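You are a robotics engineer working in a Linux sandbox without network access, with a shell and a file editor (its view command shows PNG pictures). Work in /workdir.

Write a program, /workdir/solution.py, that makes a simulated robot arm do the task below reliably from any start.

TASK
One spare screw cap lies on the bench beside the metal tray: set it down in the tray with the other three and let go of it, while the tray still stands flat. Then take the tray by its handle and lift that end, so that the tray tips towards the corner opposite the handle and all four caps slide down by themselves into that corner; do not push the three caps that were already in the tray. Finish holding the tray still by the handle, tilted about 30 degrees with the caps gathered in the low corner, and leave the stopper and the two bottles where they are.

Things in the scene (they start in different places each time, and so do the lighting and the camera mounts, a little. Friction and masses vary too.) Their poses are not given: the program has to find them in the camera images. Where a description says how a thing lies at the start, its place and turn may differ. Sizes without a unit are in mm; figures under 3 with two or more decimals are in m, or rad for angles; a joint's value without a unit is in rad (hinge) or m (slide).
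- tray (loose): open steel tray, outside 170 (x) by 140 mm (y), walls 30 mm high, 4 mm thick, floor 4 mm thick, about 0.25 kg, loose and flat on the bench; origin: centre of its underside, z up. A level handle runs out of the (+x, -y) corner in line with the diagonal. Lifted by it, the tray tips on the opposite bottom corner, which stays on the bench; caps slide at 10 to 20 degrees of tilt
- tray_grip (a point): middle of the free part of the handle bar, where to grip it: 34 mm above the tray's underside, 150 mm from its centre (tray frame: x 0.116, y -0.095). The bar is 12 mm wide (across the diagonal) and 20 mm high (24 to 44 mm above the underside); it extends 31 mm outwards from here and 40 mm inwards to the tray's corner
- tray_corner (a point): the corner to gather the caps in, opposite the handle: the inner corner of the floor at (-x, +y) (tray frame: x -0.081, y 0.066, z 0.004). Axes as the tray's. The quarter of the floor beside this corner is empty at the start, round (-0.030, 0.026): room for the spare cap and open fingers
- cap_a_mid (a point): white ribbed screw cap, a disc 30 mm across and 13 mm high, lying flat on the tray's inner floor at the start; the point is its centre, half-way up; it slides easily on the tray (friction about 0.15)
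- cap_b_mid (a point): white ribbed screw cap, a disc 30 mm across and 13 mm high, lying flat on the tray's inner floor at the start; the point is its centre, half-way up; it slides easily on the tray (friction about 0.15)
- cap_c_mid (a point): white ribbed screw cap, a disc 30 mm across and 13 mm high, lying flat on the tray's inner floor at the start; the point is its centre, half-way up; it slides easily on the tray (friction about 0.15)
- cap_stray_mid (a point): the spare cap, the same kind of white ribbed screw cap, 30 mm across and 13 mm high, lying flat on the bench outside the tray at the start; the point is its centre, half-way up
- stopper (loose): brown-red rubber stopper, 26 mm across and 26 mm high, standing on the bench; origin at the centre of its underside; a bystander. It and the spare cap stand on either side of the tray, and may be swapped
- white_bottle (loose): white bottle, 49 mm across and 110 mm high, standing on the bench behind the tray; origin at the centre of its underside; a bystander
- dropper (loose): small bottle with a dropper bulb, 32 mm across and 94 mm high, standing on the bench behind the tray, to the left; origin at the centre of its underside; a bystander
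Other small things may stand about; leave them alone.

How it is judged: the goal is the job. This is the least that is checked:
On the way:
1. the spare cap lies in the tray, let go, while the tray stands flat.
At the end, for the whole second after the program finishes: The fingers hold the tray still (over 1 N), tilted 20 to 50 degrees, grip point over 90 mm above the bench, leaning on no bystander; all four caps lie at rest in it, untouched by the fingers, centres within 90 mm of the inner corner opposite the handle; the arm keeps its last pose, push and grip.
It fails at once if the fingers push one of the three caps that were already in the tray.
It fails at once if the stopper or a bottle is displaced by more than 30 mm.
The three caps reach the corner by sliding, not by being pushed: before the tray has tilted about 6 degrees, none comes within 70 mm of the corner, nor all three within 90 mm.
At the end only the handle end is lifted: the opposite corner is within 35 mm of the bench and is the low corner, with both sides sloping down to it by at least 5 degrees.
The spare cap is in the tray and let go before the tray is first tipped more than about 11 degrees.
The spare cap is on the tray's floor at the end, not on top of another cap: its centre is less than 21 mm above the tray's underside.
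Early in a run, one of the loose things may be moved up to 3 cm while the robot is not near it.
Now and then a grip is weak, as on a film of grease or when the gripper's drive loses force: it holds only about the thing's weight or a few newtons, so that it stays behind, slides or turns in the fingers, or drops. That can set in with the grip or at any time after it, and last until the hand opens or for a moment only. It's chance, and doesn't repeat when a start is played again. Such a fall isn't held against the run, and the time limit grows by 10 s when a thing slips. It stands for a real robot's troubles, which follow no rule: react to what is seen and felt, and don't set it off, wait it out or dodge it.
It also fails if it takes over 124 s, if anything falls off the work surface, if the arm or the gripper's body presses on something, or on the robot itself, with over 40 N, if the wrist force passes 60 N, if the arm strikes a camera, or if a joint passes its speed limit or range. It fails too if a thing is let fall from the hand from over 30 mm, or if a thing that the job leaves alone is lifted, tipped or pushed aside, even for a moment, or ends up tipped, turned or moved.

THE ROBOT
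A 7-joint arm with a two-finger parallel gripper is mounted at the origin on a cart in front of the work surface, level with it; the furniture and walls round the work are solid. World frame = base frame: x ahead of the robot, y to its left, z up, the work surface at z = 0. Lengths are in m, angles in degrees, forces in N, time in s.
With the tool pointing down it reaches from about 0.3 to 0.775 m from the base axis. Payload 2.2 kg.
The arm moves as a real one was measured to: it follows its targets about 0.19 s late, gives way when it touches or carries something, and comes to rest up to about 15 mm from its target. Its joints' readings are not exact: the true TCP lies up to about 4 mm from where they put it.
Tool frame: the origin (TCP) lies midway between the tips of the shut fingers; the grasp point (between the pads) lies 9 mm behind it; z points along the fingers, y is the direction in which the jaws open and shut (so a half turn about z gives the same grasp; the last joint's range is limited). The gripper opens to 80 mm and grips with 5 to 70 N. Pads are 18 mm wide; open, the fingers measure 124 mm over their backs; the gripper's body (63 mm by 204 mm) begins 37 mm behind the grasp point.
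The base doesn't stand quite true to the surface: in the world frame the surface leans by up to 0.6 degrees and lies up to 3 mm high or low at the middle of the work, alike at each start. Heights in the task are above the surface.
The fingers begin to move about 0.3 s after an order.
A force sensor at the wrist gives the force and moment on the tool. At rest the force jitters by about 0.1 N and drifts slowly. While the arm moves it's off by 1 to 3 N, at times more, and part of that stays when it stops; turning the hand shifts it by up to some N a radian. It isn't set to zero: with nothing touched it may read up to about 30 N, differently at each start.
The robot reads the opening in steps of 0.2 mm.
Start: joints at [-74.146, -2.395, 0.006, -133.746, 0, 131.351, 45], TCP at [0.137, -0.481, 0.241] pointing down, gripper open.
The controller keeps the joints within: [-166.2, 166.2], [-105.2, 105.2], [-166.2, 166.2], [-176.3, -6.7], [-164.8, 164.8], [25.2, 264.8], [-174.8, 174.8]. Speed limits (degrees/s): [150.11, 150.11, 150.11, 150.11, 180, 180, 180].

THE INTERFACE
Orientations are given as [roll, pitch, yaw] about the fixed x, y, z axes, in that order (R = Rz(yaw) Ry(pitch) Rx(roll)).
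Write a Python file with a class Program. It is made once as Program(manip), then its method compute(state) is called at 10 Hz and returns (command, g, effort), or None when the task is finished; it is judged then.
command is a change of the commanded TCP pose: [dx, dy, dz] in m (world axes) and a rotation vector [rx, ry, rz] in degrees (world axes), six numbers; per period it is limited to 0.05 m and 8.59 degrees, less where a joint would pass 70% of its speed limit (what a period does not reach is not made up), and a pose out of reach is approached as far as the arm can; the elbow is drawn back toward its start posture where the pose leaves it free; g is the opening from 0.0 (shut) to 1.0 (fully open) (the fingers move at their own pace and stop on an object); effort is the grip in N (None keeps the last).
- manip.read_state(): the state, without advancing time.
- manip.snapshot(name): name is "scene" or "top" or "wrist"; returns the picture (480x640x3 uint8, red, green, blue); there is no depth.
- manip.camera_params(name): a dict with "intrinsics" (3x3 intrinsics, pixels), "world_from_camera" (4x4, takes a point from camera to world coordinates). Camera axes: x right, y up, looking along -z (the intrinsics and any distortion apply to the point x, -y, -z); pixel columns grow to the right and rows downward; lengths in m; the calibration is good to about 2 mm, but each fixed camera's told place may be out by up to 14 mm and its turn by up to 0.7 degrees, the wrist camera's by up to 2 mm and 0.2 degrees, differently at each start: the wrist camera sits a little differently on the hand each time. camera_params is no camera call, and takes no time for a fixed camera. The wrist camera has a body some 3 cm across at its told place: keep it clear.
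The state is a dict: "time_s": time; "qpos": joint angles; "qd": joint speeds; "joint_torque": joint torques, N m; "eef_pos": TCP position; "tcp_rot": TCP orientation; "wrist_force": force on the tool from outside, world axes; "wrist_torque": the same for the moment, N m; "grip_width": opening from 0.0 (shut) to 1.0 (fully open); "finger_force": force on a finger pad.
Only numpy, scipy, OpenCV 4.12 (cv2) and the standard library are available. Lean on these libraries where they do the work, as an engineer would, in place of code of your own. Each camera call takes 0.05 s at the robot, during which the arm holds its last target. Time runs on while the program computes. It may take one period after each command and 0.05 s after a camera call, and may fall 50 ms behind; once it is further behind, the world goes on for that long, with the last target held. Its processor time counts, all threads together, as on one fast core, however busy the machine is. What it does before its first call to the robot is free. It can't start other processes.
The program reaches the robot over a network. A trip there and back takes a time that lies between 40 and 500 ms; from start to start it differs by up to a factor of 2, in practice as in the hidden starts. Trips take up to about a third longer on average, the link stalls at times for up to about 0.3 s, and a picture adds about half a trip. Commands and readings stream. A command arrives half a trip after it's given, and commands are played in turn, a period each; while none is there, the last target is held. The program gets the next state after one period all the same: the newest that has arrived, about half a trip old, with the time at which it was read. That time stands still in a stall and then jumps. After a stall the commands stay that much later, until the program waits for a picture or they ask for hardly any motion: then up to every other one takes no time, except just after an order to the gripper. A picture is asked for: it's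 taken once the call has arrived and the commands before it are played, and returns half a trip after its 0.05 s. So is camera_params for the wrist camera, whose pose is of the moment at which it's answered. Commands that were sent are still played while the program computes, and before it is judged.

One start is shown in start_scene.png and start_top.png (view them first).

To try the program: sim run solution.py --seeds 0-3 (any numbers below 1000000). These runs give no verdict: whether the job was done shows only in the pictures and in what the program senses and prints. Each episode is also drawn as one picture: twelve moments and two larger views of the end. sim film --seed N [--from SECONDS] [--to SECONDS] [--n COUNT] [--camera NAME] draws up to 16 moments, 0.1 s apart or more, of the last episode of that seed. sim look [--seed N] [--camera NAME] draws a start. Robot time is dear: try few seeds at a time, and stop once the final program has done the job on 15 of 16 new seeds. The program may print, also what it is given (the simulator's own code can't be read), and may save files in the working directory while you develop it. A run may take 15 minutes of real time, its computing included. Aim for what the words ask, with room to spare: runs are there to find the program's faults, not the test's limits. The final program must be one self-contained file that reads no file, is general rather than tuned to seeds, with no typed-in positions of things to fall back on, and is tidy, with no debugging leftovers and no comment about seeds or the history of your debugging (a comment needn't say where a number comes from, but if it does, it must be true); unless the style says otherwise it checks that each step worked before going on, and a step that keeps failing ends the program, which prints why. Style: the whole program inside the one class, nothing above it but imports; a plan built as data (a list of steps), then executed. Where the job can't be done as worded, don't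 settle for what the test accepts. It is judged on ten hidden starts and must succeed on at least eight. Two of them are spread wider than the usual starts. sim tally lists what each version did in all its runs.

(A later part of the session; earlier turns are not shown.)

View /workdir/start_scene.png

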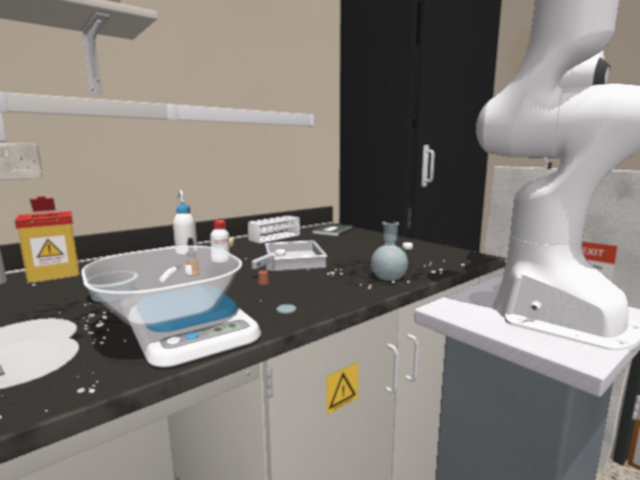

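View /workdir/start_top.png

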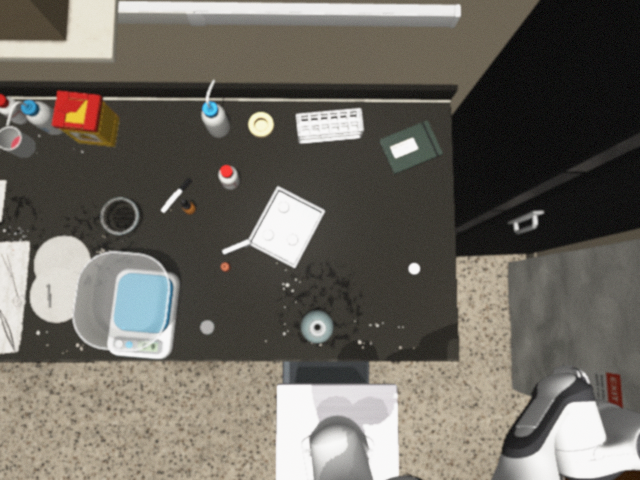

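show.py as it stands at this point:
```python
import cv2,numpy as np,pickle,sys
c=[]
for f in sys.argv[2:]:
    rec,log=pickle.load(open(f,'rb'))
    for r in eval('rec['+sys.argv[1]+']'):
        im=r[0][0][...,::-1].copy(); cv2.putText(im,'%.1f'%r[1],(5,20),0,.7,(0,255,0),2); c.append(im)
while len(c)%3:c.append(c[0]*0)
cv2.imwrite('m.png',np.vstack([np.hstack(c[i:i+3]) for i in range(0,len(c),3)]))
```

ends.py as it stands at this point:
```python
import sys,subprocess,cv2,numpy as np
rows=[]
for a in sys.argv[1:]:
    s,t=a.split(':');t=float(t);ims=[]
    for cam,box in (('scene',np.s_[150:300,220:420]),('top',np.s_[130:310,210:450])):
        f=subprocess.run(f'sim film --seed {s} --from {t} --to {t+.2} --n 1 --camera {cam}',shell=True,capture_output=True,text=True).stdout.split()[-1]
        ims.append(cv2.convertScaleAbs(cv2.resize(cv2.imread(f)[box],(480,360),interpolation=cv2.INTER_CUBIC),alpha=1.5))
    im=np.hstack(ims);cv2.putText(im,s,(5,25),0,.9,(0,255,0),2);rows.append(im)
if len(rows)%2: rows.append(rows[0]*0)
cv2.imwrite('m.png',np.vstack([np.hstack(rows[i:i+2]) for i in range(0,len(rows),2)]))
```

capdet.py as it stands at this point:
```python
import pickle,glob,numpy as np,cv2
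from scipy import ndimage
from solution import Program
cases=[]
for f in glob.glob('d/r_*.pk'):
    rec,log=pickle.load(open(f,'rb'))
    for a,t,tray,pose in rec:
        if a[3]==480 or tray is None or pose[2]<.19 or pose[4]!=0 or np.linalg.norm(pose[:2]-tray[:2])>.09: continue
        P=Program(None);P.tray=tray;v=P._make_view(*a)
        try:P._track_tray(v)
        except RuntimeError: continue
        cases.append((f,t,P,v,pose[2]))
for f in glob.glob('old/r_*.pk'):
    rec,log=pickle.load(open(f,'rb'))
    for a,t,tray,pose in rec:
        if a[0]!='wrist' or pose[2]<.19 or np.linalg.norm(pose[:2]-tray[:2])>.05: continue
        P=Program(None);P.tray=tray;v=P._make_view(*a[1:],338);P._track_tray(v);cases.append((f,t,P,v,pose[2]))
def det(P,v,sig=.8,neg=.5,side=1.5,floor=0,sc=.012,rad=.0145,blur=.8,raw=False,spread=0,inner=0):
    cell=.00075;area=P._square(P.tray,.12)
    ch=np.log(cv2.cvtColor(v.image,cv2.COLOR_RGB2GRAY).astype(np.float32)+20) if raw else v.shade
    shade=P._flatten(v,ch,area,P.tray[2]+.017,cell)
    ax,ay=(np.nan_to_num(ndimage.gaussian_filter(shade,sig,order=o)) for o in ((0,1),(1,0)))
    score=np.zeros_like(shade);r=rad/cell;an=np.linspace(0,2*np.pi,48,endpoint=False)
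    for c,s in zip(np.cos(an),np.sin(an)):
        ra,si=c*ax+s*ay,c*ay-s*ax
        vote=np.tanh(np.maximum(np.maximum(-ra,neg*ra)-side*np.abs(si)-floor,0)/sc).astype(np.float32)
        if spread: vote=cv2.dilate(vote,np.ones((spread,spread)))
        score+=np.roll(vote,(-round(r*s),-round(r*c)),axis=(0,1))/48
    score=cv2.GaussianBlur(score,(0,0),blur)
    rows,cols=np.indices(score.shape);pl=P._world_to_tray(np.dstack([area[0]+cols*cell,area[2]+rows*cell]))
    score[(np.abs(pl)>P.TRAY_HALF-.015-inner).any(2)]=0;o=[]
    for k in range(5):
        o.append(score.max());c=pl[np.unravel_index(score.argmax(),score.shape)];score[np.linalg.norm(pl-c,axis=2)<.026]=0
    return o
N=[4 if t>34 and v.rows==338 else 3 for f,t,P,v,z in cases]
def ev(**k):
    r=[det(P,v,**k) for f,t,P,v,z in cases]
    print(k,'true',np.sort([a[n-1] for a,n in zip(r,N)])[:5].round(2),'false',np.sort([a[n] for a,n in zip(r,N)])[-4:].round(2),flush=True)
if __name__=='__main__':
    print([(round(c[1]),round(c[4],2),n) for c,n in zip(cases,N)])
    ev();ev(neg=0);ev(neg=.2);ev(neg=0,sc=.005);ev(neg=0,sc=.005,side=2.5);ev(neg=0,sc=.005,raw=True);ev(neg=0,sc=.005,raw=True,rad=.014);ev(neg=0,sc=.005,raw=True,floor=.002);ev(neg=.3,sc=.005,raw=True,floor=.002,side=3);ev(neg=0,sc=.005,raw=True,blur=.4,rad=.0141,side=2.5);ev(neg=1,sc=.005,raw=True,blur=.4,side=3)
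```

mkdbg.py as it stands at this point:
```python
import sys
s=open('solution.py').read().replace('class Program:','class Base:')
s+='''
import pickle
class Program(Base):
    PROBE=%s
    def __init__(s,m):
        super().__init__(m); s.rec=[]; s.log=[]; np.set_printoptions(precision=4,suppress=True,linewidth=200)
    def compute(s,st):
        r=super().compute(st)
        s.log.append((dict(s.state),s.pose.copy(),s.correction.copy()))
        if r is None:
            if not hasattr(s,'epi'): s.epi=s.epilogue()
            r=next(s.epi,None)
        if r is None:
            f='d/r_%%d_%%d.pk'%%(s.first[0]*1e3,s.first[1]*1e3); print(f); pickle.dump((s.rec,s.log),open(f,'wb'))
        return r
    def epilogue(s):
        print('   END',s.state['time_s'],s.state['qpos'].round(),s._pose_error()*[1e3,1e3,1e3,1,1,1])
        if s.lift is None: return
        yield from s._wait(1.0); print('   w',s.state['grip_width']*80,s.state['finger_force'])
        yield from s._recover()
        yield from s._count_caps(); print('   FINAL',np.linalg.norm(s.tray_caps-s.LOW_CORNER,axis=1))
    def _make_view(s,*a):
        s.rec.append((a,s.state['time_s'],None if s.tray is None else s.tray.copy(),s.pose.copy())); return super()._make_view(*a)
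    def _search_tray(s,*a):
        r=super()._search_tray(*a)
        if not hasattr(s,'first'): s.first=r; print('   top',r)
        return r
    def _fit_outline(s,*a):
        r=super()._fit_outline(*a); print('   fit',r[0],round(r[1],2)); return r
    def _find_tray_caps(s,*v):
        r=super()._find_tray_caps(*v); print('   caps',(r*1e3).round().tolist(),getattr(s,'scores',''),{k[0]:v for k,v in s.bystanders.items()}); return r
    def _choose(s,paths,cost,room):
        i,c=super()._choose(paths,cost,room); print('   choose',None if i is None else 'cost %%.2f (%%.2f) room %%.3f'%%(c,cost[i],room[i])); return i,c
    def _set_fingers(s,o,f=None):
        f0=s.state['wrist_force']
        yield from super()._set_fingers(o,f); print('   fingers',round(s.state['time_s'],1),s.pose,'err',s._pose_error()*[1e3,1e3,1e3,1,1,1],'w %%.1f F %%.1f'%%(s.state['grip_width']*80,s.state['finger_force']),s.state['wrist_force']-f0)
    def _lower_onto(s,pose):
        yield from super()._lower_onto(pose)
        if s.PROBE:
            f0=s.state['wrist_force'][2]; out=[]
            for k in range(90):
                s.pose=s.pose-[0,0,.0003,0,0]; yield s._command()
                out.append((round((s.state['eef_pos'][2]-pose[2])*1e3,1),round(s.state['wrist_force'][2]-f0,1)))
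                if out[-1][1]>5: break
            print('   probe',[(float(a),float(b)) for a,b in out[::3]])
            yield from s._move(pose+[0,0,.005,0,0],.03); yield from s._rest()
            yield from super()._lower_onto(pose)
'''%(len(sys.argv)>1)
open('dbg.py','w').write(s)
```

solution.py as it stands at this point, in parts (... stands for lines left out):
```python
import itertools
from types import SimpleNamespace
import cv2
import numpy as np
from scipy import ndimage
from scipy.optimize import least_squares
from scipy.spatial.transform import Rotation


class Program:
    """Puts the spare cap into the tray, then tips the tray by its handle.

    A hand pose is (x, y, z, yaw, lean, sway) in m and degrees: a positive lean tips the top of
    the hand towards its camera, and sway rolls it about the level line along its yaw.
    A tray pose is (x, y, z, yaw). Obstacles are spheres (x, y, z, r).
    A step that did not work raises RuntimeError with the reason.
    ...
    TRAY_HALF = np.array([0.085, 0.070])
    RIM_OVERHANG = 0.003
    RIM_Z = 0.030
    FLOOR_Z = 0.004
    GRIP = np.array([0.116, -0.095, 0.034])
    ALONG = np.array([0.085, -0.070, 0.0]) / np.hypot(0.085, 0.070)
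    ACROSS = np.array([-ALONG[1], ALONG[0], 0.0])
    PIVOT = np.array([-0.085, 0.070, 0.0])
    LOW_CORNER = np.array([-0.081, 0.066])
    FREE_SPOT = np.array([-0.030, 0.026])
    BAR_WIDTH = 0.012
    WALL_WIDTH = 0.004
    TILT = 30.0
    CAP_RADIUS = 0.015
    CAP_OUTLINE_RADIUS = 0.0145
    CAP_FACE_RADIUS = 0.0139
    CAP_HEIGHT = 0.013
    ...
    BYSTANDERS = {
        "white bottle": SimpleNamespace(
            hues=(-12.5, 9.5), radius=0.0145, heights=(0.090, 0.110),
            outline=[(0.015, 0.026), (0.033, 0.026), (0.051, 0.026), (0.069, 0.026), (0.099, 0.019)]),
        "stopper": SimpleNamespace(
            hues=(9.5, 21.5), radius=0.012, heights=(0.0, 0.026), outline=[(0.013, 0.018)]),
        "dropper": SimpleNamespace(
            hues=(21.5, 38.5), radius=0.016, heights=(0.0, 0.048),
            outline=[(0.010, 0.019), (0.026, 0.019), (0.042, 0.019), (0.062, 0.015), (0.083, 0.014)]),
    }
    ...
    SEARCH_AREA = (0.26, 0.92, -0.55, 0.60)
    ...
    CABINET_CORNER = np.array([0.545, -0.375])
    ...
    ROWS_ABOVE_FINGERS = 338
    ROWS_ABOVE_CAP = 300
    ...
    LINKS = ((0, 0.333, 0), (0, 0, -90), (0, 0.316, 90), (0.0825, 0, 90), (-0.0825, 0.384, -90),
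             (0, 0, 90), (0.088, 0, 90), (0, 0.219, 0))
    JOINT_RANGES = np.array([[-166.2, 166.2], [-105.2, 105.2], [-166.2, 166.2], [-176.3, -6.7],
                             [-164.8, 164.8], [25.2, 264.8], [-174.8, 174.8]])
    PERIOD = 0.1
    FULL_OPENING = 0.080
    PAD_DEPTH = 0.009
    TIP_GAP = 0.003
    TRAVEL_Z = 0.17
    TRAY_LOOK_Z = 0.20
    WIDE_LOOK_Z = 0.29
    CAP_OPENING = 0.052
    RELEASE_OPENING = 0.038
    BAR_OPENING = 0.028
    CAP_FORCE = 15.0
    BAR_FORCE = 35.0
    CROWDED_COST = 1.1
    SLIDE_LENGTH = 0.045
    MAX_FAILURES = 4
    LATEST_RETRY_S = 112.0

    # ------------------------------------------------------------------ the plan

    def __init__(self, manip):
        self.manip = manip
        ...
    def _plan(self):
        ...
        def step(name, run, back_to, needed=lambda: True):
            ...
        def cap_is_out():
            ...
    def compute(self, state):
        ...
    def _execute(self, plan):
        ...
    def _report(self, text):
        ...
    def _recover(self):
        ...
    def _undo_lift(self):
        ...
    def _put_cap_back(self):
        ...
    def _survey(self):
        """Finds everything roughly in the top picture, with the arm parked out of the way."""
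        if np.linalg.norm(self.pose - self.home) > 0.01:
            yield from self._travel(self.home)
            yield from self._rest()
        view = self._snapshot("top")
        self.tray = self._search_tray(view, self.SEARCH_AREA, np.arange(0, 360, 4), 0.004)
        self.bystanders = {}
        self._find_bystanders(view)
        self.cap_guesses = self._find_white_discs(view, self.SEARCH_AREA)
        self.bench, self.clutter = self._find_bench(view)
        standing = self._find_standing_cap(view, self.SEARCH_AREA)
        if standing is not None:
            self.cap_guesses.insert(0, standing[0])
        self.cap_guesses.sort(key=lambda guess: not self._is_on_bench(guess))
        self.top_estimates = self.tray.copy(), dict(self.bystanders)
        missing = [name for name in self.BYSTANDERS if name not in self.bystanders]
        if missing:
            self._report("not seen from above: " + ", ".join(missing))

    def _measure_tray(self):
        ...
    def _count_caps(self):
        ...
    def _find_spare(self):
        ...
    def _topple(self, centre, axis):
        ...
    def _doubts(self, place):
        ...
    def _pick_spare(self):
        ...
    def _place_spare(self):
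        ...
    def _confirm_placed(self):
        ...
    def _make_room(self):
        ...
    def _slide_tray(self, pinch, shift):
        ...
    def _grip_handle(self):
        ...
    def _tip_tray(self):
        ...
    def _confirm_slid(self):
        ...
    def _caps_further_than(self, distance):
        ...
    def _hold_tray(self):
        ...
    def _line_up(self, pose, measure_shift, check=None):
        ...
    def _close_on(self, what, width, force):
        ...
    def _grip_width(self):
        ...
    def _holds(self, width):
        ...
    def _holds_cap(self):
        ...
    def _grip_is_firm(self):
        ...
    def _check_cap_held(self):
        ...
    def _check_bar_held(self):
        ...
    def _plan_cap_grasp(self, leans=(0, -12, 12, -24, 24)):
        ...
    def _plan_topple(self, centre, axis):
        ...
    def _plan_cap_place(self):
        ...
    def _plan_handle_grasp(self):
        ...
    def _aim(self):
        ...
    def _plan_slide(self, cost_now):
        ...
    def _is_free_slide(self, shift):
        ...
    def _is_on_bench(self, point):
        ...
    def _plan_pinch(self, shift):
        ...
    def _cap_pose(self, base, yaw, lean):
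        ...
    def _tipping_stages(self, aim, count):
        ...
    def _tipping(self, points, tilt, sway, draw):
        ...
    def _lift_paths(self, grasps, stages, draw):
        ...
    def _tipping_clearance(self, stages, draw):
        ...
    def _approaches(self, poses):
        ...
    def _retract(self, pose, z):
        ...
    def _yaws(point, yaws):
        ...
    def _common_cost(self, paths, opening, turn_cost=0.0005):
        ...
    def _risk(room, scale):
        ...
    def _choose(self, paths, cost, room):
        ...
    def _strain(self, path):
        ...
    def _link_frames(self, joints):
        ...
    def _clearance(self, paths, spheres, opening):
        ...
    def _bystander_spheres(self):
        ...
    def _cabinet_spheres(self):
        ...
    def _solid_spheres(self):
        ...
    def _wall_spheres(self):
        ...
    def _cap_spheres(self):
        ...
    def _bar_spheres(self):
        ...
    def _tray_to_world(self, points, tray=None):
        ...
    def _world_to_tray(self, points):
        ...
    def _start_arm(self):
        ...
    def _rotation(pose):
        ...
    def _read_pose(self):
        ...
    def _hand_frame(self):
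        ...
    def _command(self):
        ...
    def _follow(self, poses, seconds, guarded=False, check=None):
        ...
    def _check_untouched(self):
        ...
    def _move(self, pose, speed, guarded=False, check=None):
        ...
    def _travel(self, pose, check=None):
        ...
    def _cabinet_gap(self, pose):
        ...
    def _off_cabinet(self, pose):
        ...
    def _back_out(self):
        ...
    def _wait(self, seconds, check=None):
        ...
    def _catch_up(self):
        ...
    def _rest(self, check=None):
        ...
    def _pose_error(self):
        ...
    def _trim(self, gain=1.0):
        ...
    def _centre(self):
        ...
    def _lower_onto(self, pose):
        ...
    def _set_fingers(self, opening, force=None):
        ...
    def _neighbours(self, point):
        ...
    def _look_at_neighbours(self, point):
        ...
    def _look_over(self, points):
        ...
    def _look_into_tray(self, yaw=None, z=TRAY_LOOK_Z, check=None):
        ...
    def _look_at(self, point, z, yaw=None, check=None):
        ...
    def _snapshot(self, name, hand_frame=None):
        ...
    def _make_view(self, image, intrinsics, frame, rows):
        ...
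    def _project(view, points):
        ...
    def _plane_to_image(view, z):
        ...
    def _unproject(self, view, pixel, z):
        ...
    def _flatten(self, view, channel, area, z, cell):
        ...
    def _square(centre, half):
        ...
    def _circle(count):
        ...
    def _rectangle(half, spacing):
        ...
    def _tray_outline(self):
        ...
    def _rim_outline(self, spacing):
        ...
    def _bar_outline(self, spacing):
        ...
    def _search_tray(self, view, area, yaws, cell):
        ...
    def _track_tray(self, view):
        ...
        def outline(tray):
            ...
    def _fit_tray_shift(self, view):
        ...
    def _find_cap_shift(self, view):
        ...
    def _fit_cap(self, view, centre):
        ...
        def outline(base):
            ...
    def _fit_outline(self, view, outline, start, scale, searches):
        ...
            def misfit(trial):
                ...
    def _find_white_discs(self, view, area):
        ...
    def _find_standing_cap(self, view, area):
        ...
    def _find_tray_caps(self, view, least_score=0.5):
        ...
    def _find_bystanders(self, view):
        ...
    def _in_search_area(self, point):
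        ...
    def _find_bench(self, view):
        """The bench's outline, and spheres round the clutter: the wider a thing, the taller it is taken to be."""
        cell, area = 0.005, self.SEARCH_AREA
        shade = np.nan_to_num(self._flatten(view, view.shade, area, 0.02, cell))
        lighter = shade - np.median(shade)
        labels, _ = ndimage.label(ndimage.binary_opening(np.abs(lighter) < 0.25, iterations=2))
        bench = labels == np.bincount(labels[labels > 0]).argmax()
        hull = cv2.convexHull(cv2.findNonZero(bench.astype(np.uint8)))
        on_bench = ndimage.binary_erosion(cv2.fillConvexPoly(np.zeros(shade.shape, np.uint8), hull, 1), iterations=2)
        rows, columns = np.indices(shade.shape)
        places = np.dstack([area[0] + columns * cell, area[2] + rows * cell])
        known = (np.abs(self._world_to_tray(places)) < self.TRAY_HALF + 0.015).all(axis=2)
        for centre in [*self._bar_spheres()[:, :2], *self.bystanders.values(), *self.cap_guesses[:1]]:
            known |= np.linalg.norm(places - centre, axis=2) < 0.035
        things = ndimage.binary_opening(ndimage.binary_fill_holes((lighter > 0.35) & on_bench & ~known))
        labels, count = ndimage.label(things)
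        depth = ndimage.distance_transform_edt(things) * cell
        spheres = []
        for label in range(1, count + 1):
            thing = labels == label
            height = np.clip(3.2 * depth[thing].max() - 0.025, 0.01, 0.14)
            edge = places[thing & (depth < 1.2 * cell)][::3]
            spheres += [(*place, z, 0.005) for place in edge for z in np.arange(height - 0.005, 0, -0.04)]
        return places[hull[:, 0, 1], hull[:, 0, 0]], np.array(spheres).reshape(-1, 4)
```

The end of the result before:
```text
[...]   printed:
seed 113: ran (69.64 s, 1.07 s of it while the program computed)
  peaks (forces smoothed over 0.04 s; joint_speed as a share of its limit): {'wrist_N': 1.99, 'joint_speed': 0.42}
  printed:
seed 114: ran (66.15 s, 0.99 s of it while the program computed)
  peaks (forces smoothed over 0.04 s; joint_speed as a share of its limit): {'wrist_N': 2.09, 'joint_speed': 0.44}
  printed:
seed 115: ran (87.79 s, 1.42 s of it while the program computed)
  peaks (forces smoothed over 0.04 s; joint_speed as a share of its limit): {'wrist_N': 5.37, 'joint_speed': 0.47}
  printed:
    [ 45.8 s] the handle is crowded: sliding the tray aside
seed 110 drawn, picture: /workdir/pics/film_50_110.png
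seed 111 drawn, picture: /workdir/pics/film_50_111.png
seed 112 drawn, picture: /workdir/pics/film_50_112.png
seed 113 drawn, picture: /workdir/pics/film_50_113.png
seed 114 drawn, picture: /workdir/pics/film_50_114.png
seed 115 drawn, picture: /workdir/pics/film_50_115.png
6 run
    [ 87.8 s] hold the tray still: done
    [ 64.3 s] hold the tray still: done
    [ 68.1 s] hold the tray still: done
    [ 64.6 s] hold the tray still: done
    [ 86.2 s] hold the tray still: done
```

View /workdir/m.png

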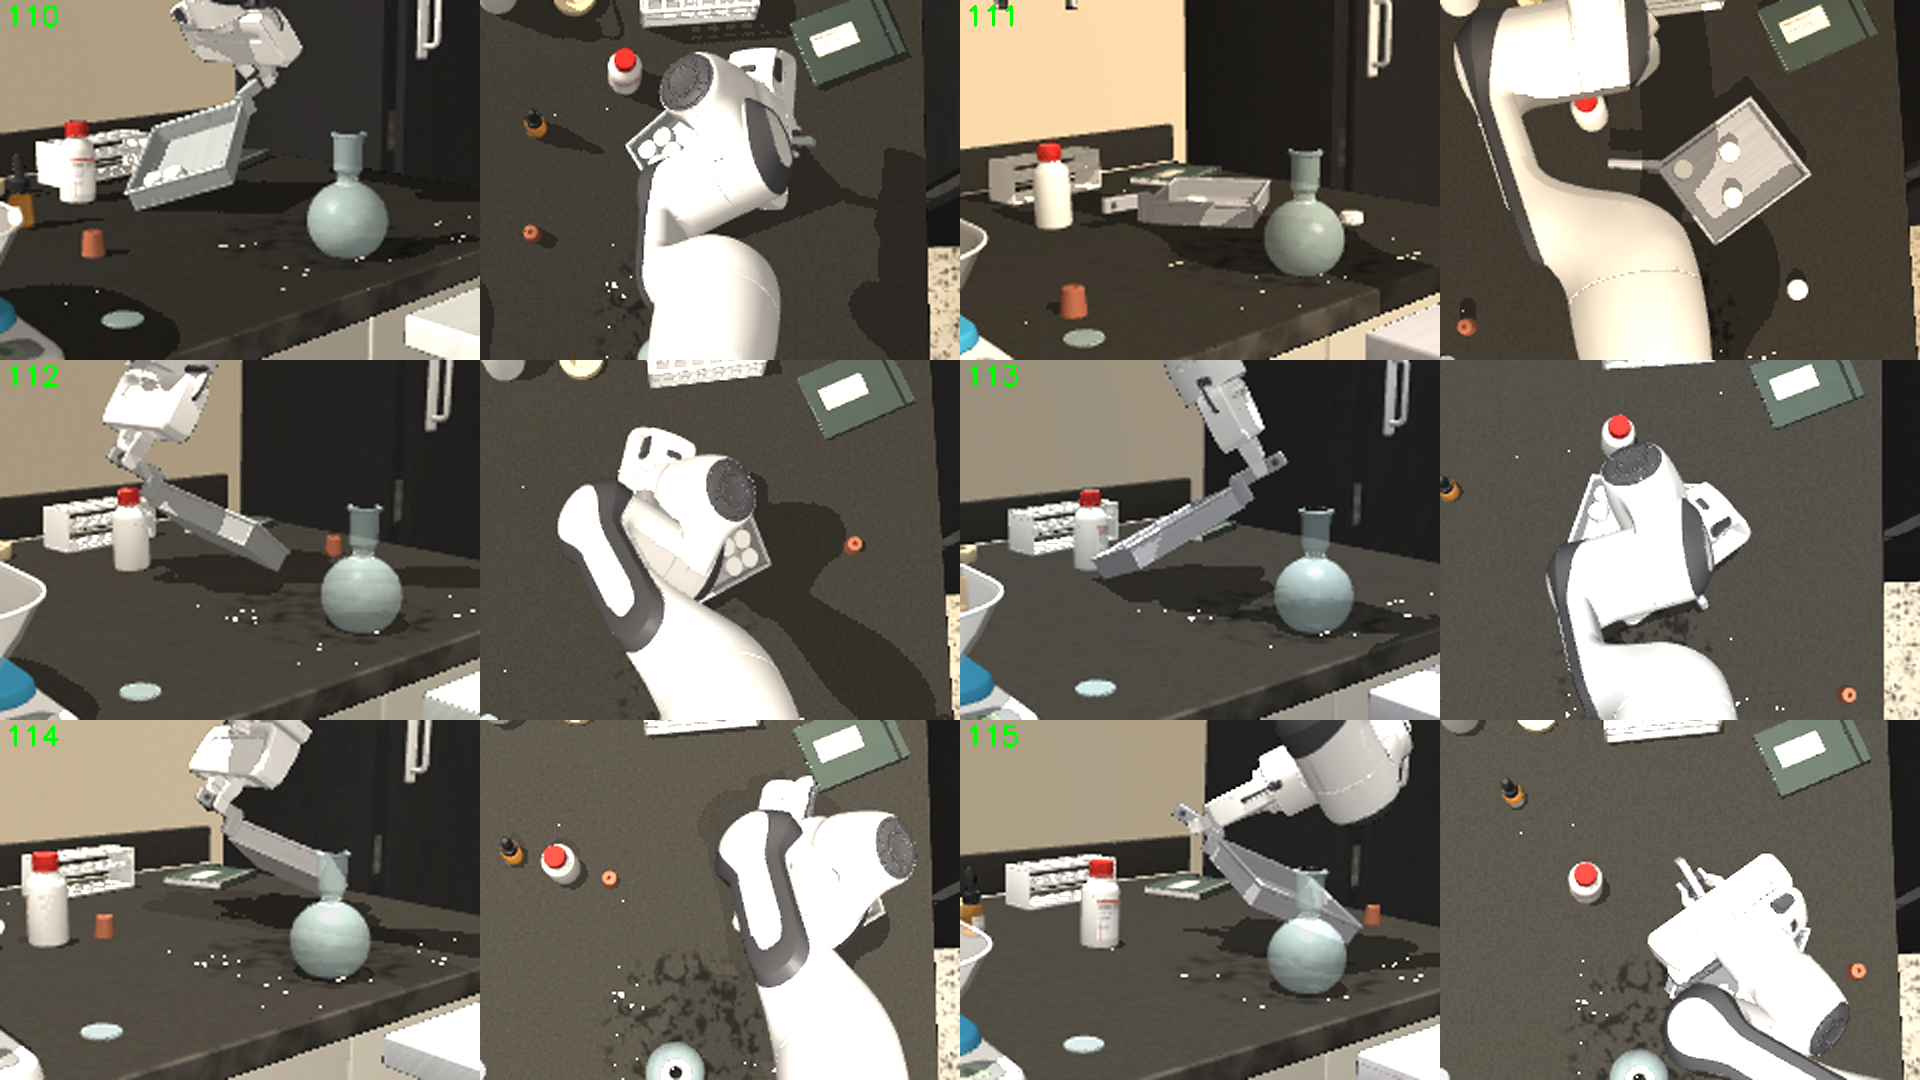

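```bash
cd /workdir && python3 mkdbg.py && sed 's/MAX_FAILURES = 4/MAX_FAILURES = 1/' dbg.py > dbg1.py && sim run dbg1.py --seeds 111 | cut -c1-200; python3 show.py "0:6" $(ls -t d/r_*.pk | head -1)
```

View /workdir/m.png

```text
seed 111: ran (18.42 s, 0.34 s of it while the program computed)
  peaks (forces smoothed over 0.04 s; joint_speed as a share of its limit): {'wrist_N': 0.87, 'joint_speed': 0.22}
  printed:
       top [  0.572  -0.09    0.    124.   ]
    [  1.1 s] survey the bench: done
       fit [  0.5765  -0.0803   0.0004 126.1599] 0.97
       caps [[54.0, -45.0], [-15.0, -25.0], [20.0, 32.0]]  {'s': array([0.3624, 0.3026]), 'w': array([0.6706, 0.1193]), 'd': array([0.7149, 0.3685])}
    [  6.1 s] measure the tray: done
       fit [0.3167 0.3376 0.0524] 1.0
    [ 16.9 s] find the spare cap: failed, no cap is seen on the bench
    [ 16.9 s] giving up: 'find the spare cap' keeps failing, no cap is seen on the bench
       END 16.875 [ 10.  32.  -1. -78.  -0. 110. 101.] [2.4216 2.9717 3.1964 0.86   0.6398 0.6753]
    d/r_572_-90.pk
seed 111 drawn, picture: /workdir/pics/film_51_111.png
1 run
```

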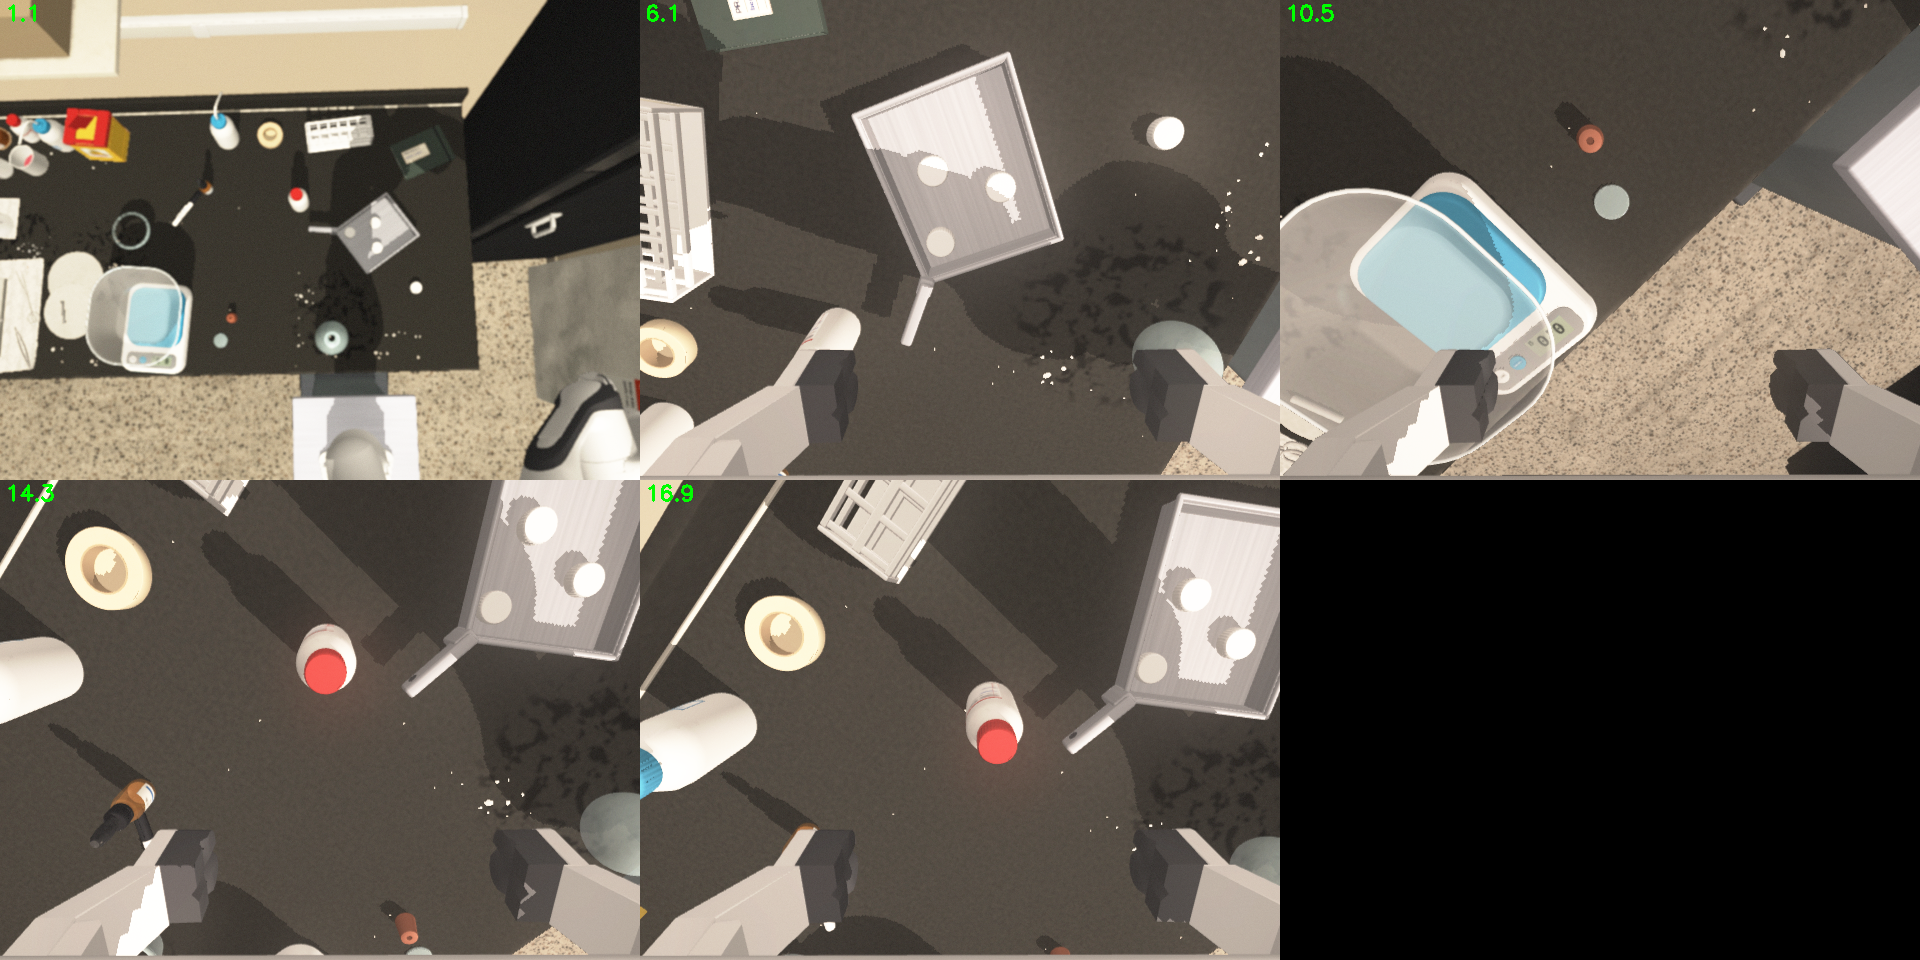

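```bash
cd /workdir && cat > bh.py <<'E'
import numpy as np,pickle,glob,os,sys,cv2
from solution import Program
np.set_printoptions(precision=3,suppress=True,linewidth=200)
ims=[]
for f in sorted(glob.glob('d/r_*.pk'),key=os.path.getmtime)[::-1][:int(sys.argv[1])]:
    rec,log=pickle.load(open(f,'rb'))
    P=Program(None);v=P._make_view(*rec[0][0]);P.tray=rec[1][2].copy();P._find_bystanders(v)
    P.cap_guesses=P._find_white_discs(v,P.SEARCH_AREA);P.bench,P.clutter=P._find_bench(v)
    print(f,round(cv2.contourArea(P.bench.astype(np.float32)),3),len(P.clutter),[(g.round(2).tolist(),P._is_on_bench(g)) for g in P.cap_guesses[:4]])
    im=v.image[...,::-1].copy();cv2.polylines(im,[P._project(v,np.c_[P.bench,np.zeros(len(P.bench))]).astype(np.int32)],True,(0,255,0))
    for p in P._project(v,P.clutter[:,:3]*[1,1,0]+[0,0,.02]): cv2.circle(im,tuple(p.astype(int)),1,(0,0,255),-1)
    ims.append(im[90:400,90:540])
while len(ims)%4: ims.append(ims[0]*0)
cv2.imwrite('m.png',np.vstack([np.hstack(ims[i:i+4]) for i in range(0,min(len(ims),16),4)]))
E
python3 bh.py 40; ls; ls d | head -80; cat o3.py
```

View /workdir/m.png

```text
d/r_572_-90.pk 0.317 184 [([0.43, -0.19], False), ([0.3, 0.33], True), ([0.92, -0.35], False), ([0.66, 0.11], True)]
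d/r_604_146.pk 0.578 423 [([0.52, 0.33], True), ([0.3, 0.36], True), ([0.79, -0.15], True), ([0.81, -0.19], True)]
d/r_492_153.pk 0.568 287 [([0.51, -0.25], True), ([0.29, 0.34], True), ([0.79, -0.22], True), ([0.77, -0.18], True)]
d/r_484_-74.pk 0.56 392 [([0.56, 0.38], True), ([0.3, 0.36], True), ([0.81, -0.19], True), ([0.79, -0.16], True)]
d/r_600_93.pk 0.593 403 [([0.54, -0.3], True), ([0.31, 0.34], True), ([0.82, -0.22], True), ([0.8, -0.18], True)]
b1.out
b2.out
b3.out
bh.py
cab.py
cal.py
capdet.py
cd2.py
d
dbg.py
dbg1.py
ends.py
fk.py
ik.py
ik2.py
inj1.bak
inj1.py
inj2.bak
inj2.py
inj3.py
jam.py
jam2.out
jam2.py
jam3.py
looks.txt
lu.py
lu2.py
m.png
m0.png
m1.png
mkdbg.py
mkinj.sh
o2.py
o3.py
off.py
old
old2
p0.py
p1.py
pe.py
pics
pl.py
run2.txt
run3.txt
show.py
solution.py
st.py
start_scene.png
start_top.png
sw.py
t
tail.tmp
tilt.py
e_550_1.pk
e_630_-40.pk
r_484_-74.pk
r_492_153.pk
r_572_-90.pk
r_600_93.pk
r_604_146.pk
from off import *
import glob,re,types
src=open('solution.py').read()
def mk(a):
    g={};exec(src.replace("(saturation > 0.36) & (saturation * value > 28)",a),g);return g['Program']
fs=[f'pics/look_{i}.png' for i in list(range(1,9))+list(range(11,35))]+open('looks.txt').read().split()
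recs=[pickle.load(open(f,'rb'))[0] for f in glob.glob('d/r_*.pk')+glob.glob('old2/r_*.pk')]
ref=None
for a in ("(saturation > 0.431) & (value > 55)","(saturation > 0.36) & (saturation * value > 28)","(saturation > 0.33) & (saturation * value > 26)","(saturation > 0.38) & (saturation * value > 24)"):
    Q=mk(a);o=[]
    for f in fs:
        P=Q(None);P._find_bystanders(V(P,('top',cv2.imread(f)[...,::-1].copy(),R[1][0][2])));o.append(P.bystanders)
    n=len(o);seen=0
    for rec in recs:
        P=Q(None);P._find_bystanders(P._make_view(*rec[0][0]));b=dict(P.bystanders)
        for r in rec[1:]:
            if r[3][2]<.19 or r[0][3]==480: continue
            P.bystanders=dict(b);P._find_bystanders(P._make_view(*r[0]));o.append({k:P.bystanders[k] for k in P.just_seen});seen+=len(P.just_seen)
    ref=ref or o
    print(a,'missing',[(i,list(x)) for i,x in enumerate(o[:n]) if len(x)<3],'wrist seen',seen,'max diff',np.sort([np.linalg.norm(x[k]-y[k]) for x,y in zip(o,ref) for k in x if k in y])[-4:])
```

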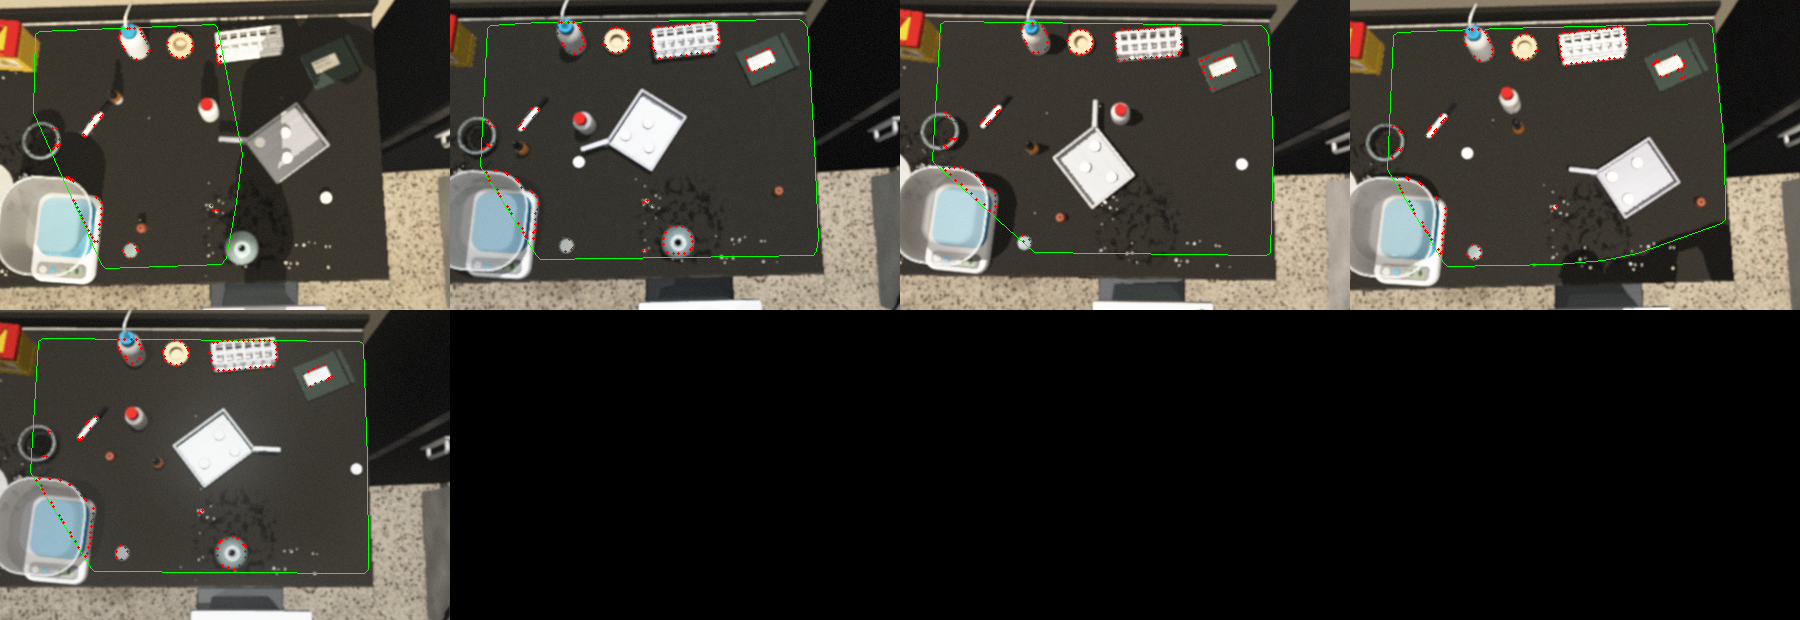

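```bash
cd /workdir && cat off.py; python3 - <<'E'
s=open('solution.py').read()
s=s.replace("""        bench = labels == np.bincount(labels[labels > 0]).argmax()
""","""        sizes = np.bincount(labels[labels > 0])
        bench = sizes[labels] > 0.1 * sizes.max()  # a shadow may cut the bench into several patches
""")
s=s.replace("""        standing = self._find_standing_cap(view, self.SEARCH_AREA)
        if standing is not None:
            self.cap_guesses.insert(0, standing[0])
        self.cap_guesses.sort(key=lambda guess: not self._is_on_bench(guess))
""","""        self.cap_guesses[1:] = sorted(self.cap_guesses[1:], key=lambda guess: not self._is_on_bench(guess))
        standing = self._find_standing_cap(view, self.SEARCH_AREA)
        if standing is not None:
            self.cap_guesses.insert(0, standing[0])
""")
open('solution.py','w').write(s)
E
time (for i in $(seq 200 247); do sim look --seed $i --camera top | awk '{print $NF}'; done > looks2.txt); head -3 looks2.txt
```

```text
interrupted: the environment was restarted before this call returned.
```

Call bash:
```json
{"restart": true}
```

```bash
cd /workdir; grep -n "sizes\|cap_guesses.sort\|cap_guesses\[1:\]" solution.py; wc -l solution.py looks2.txt; python3 -c "import solution"; python3 - <<'E'
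s=open('dbg.py').read(); s=s[:s.index('\nimport pickle')].replace('class Base:','class Program:')
open('tested.py','w').write(s)
E
diff tested.py solution.py; timeout 60 sim tally | tail -6
```

```text
219:        self.cap_guesses[1:] = sorted(self.cap_guesses[1:], key=lambda guess: not self._is_on_bench(guess))
1241:        sizes = np.bincount(labels[labels > 0])
1242:        bench = sizes[labels] > 0.1 * sizes.max()  # a shadow may cut the bench into several patches
 1259 solution.py
   34 looks2.txt
 1293 total
218a219
>         self.cap_guesses[1:] = sorted(self.cap_guesses[1:], key=lambda guess: not self._is_on_bench(guess))
222d222
<         self.cap_guesses.sort(key=lambda guess: not self._is_on_bench(guess))
1241c1241,1242
<         bench = labels == np.bincount(labels[labels > 0]).argmax()
---
>         sizes = np.bincount(labels[labels > 0])
>         bench = sizes[labels] > 0.1 * sizes.max()  # a shadow may cut the bench into several patches
version 13, inj1.py: 1 runs, on seeds 54; peak wrist force 7 N, highest fall 125 mm, largest shift of a thing to be left alone 0 mm
version 14, inj3.py: 1 runs, on seeds 14; peak wrist force 2 N, highest fall 8 mm, largest shift of a thing to be left alone 0 mm
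version 15, dbg.py: 2 runs, on seeds 28,50; peak wrist force 4 N, highest fall 0 mm, largest shift of a thing to be left alone 0 mm
version 16, solution.py: 16 runs, on seeds 100-115; peak wrist force 5 N, highest fall 1 mm, largest shift of a thing to be left alone 0 mm
version 17, dbg1.py: 1 runs, on seeds 111; peak wrist force 1 N, highest fall 0 mm, largest shift of a thing to be left alone 0 mm
The program as it stands hasn't run.
```

```bash
cd /workdir && (timeout 330 sim run solution.py --seeds 111,116,117 > run4.txt 2>&1 &) ; timeout 60 python3 bh.py 40; for i in $(seq 330); do grep -q " run$" run4.txt && break; sleep 1; done; cat run4.txt
```

View /workdir/m.png

```text
d/r_572_-90.pk 0.562 374 [([0.43, -0.19], True), ([0.3, 0.33], True), ([0.92, -0.35], False), ([0.66, 0.11], True)]
d/r_604_146.pk 0.578 423 [([0.52, 0.33], True), ([0.3, 0.36], True), ([0.79, -0.15], True), ([0.81, -0.19], True)]
d/r_492_153.pk 0.568 287 [([0.51, -0.25], True), ([0.29, 0.34], True), ([0.79, -0.22], True), ([0.77, -0.18], True)]
d/r_484_-74.pk 0.56 392 [([0.56, 0.38], True), ([0.3, 0.36], True), ([0.81, -0.19], True), ([0.79, -0.16], True)]
d/r_600_93.pk 0.593 403 [([0.54, -0.3], True), ([0.31, 0.34], True), ([0.82, -0.22], True), ([0.8, -0.18], True)]
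seed 111: ran (67.57 s, 1.19 s of it while the program computed)
  peaks (forces smoothed over 0.04 s; joint_speed as a share of its limit): {'wrist_N': 2.16, 'joint_speed': 0.29}
  printed:
    [  1.1 s] survey the bench: done
    [  6.6 s] measure the tray: done
    [  9.5 s] find the spare cap: done
    [ 22.6 s] pick up the spare cap: done
    [ 39.8 s] set the cap in the tray: done
    [ 42.3 s] check that the cap is in: done
    [ 45.6 s] see to room at the handle: done
    [ 56.0 s] grip the handle: done
    [ 63.2 s] tip the tray: done
    [ 64.0 s] check that the caps slid: done
    [ 66.0 s] hold the tray still: done
seed 116: ran (64.28 s, 1.12 s of it while the program computed)
  peaks (forces smoothed over 0.04 s; joint_speed as a share of its limit): {'wrist_N': 2.16, 'joint_speed': 0.38}
  printed:
    [  0.9 s] survey the bench: done
    [  6.3 s] measure the tray: done
    [  9.5 s] find the spare cap: done
    [ 24.3 s] pick up the spare cap: done
    [ 40.2 s] set the cap in the tray: done
    [ 42.6 s] check that the cap is in: done
    [ 42.6 s] see to room at the handle: done
    [ 53.3 s] grip the handle: done
    [ 60.3 s] tip the tray: done
    [ 61.0 s] check that the caps slid: done
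    [ 62.8 s] hold the tray still: done
seed 117: ran (62.29 s, 1.16 s of it while the program computed)
  peaks (forces smoothed over 0.04 s; joint_speed as a share of its limit): {'wrist_N': 1.75, 'joint_speed': 0.29}
  printed:
    [  0.9 s] survey the bench: done
    [  6.6 s] measure the tray: done
    [  9.4 s] find the spare cap: done
    [ 21.6 s] pick up the spare cap: done
    [ 37.7 s] set the cap in the tray: done
    [ 40.2 s] check that the cap is in: done
    [ 40.2 s] see to room at the handle: done
    [ 51.2 s] grip the handle: done
    [ 58.3 s] tip the tray: done
    [ 59.0 s] check that the caps slid: done
    [ 60.8 s] hold the tray still: done
seed 111 drawn, picture: /workdir/pics/film_54_111.png
seed 116 drawn, picture: /workdir/pics/film_54_116.png
seed 117 drawn, picture: /workdir/pics/film_54_117.png
3 run
```

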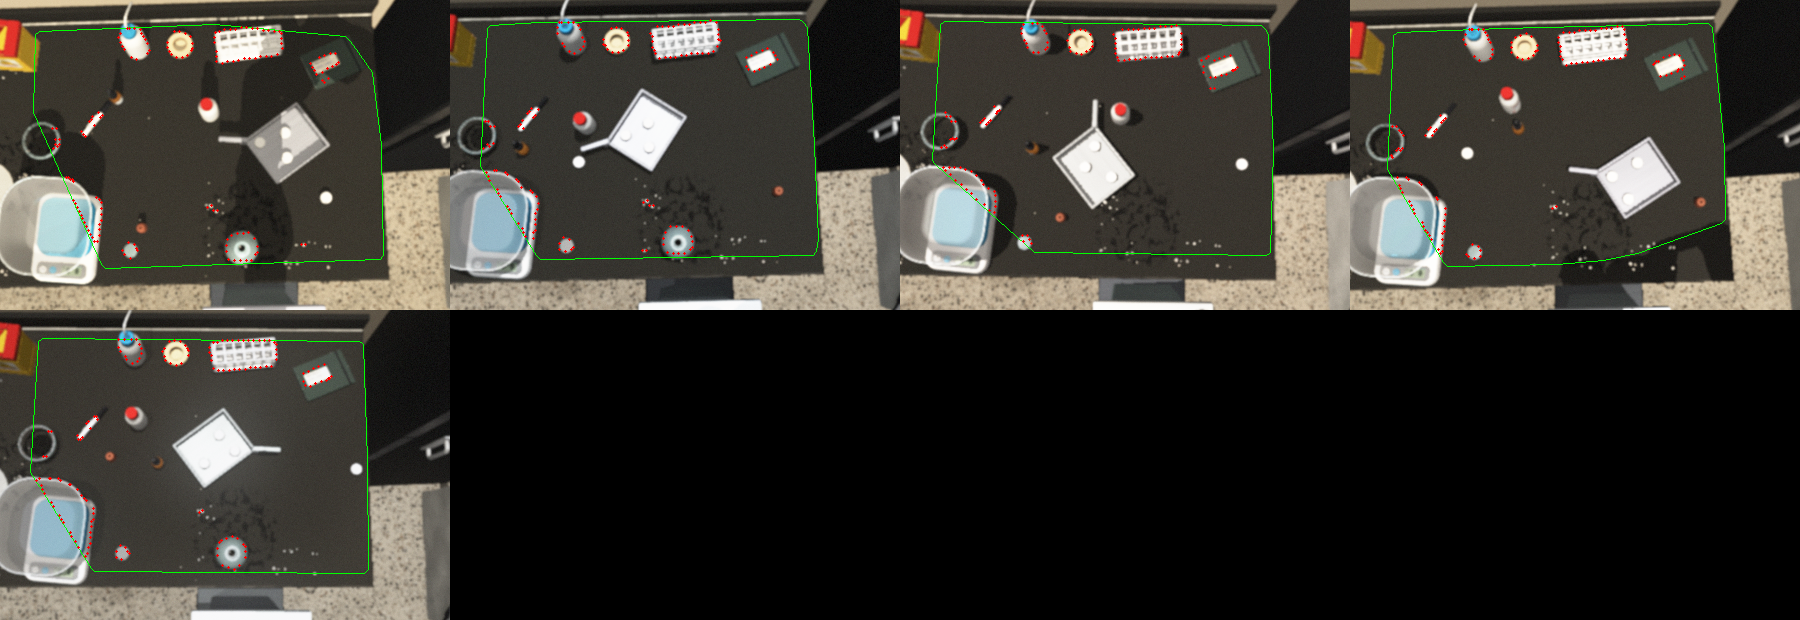

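```bash
cd /workdir && cat > cmp.py <<'E'
import numpy as np,pickle,cv2
import solution,tested
rec=pickle.load(open('d/r_572_-90.pk','rb'))[0];a=rec[0][0];n=0;diff=[]
for f in open('looks2.txt').read().split():
    im=cv2.imread(f)
    if im is None or im.shape[:2]!=(480,640): continue
    o=[]
    for M in (tested,solution):
        P=M.Program(None);v=P._make_view(im[...,::-1].copy(),*a[1:]);P.tray=rec[1][2].copy()
        o.append(round(cv2.contourArea(P._find_bench(v)[0].astype(np.float32)),3))
    n+=1
    if o[0]!=o[1]: diff.append((f,o))
print(n,'pictures; outline differs in',diff)
E
timeout 60 python3 cmp.py & timeout 120 python3 ends.py 111:67.2 116:63.9 117:61.9; wait; timeout 20 sim tally | tail -3
```

View /workdir/m.png

```text
34 pictures; outline differs in [('/workdir/pics/look_70.png', [0.477, 0.576])]
version 16, solution.py: 16 runs, on seeds 100-115; peak wrist force 5 N, highest fall 1 mm, largest shift of a thing to be left alone 0 mm
version 17, dbg1.py: 1 runs, on seeds 111; peak wrist force 1 N, highest fall 0 mm, largest shift of a thing to be left alone 0 mm
version 18, solution.py as it stands: 3 runs, on seeds 111,116-117; peak wrist force 2 N, highest fall 0 mm, largest shift of a thing to be left alone 0 mm
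```

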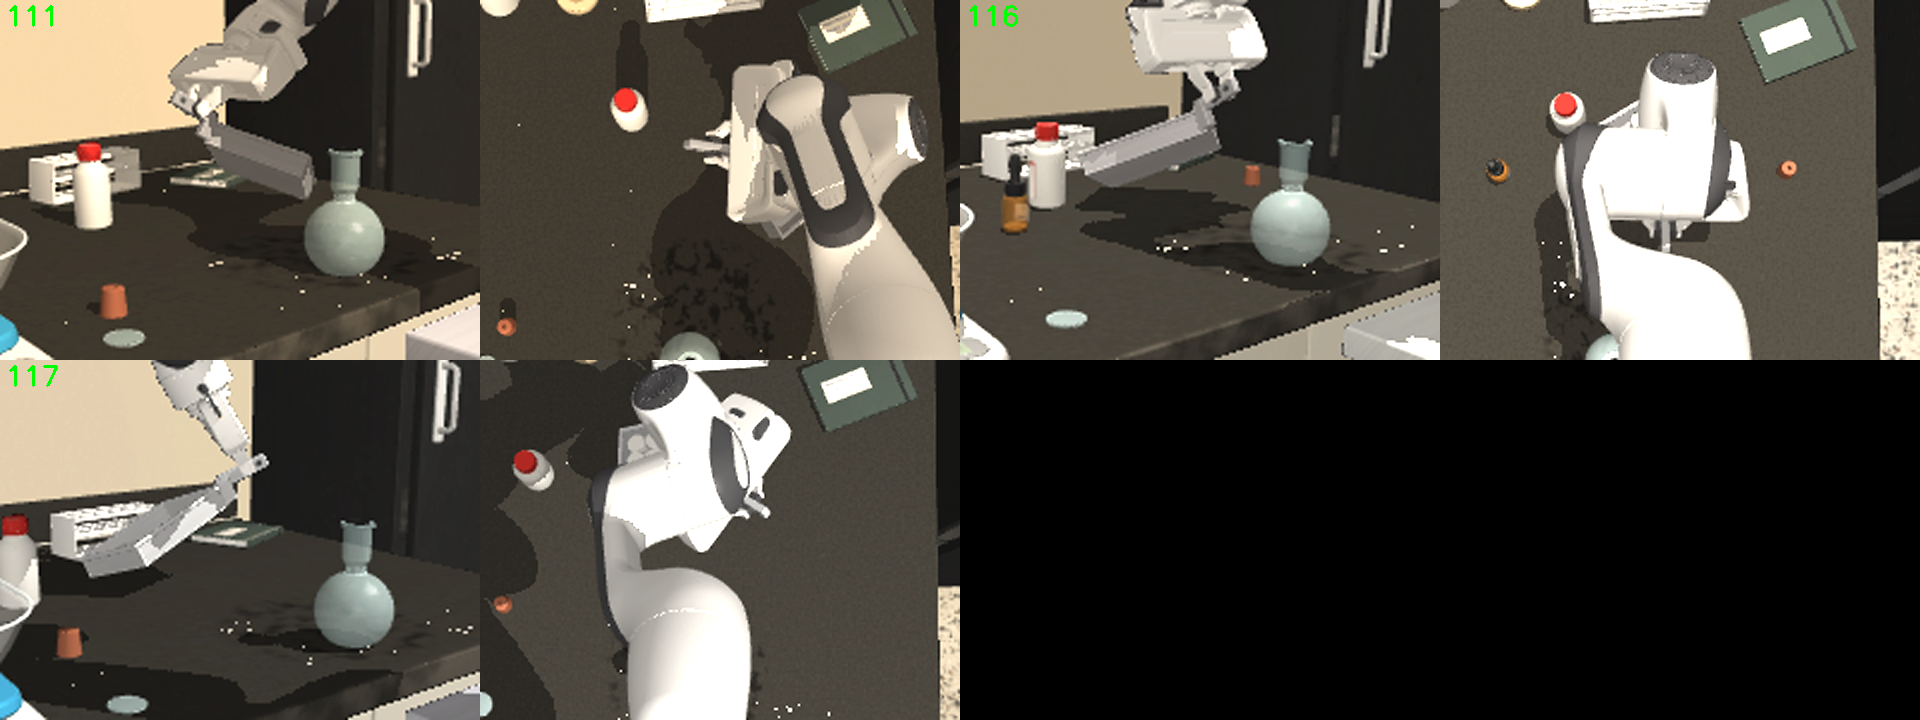

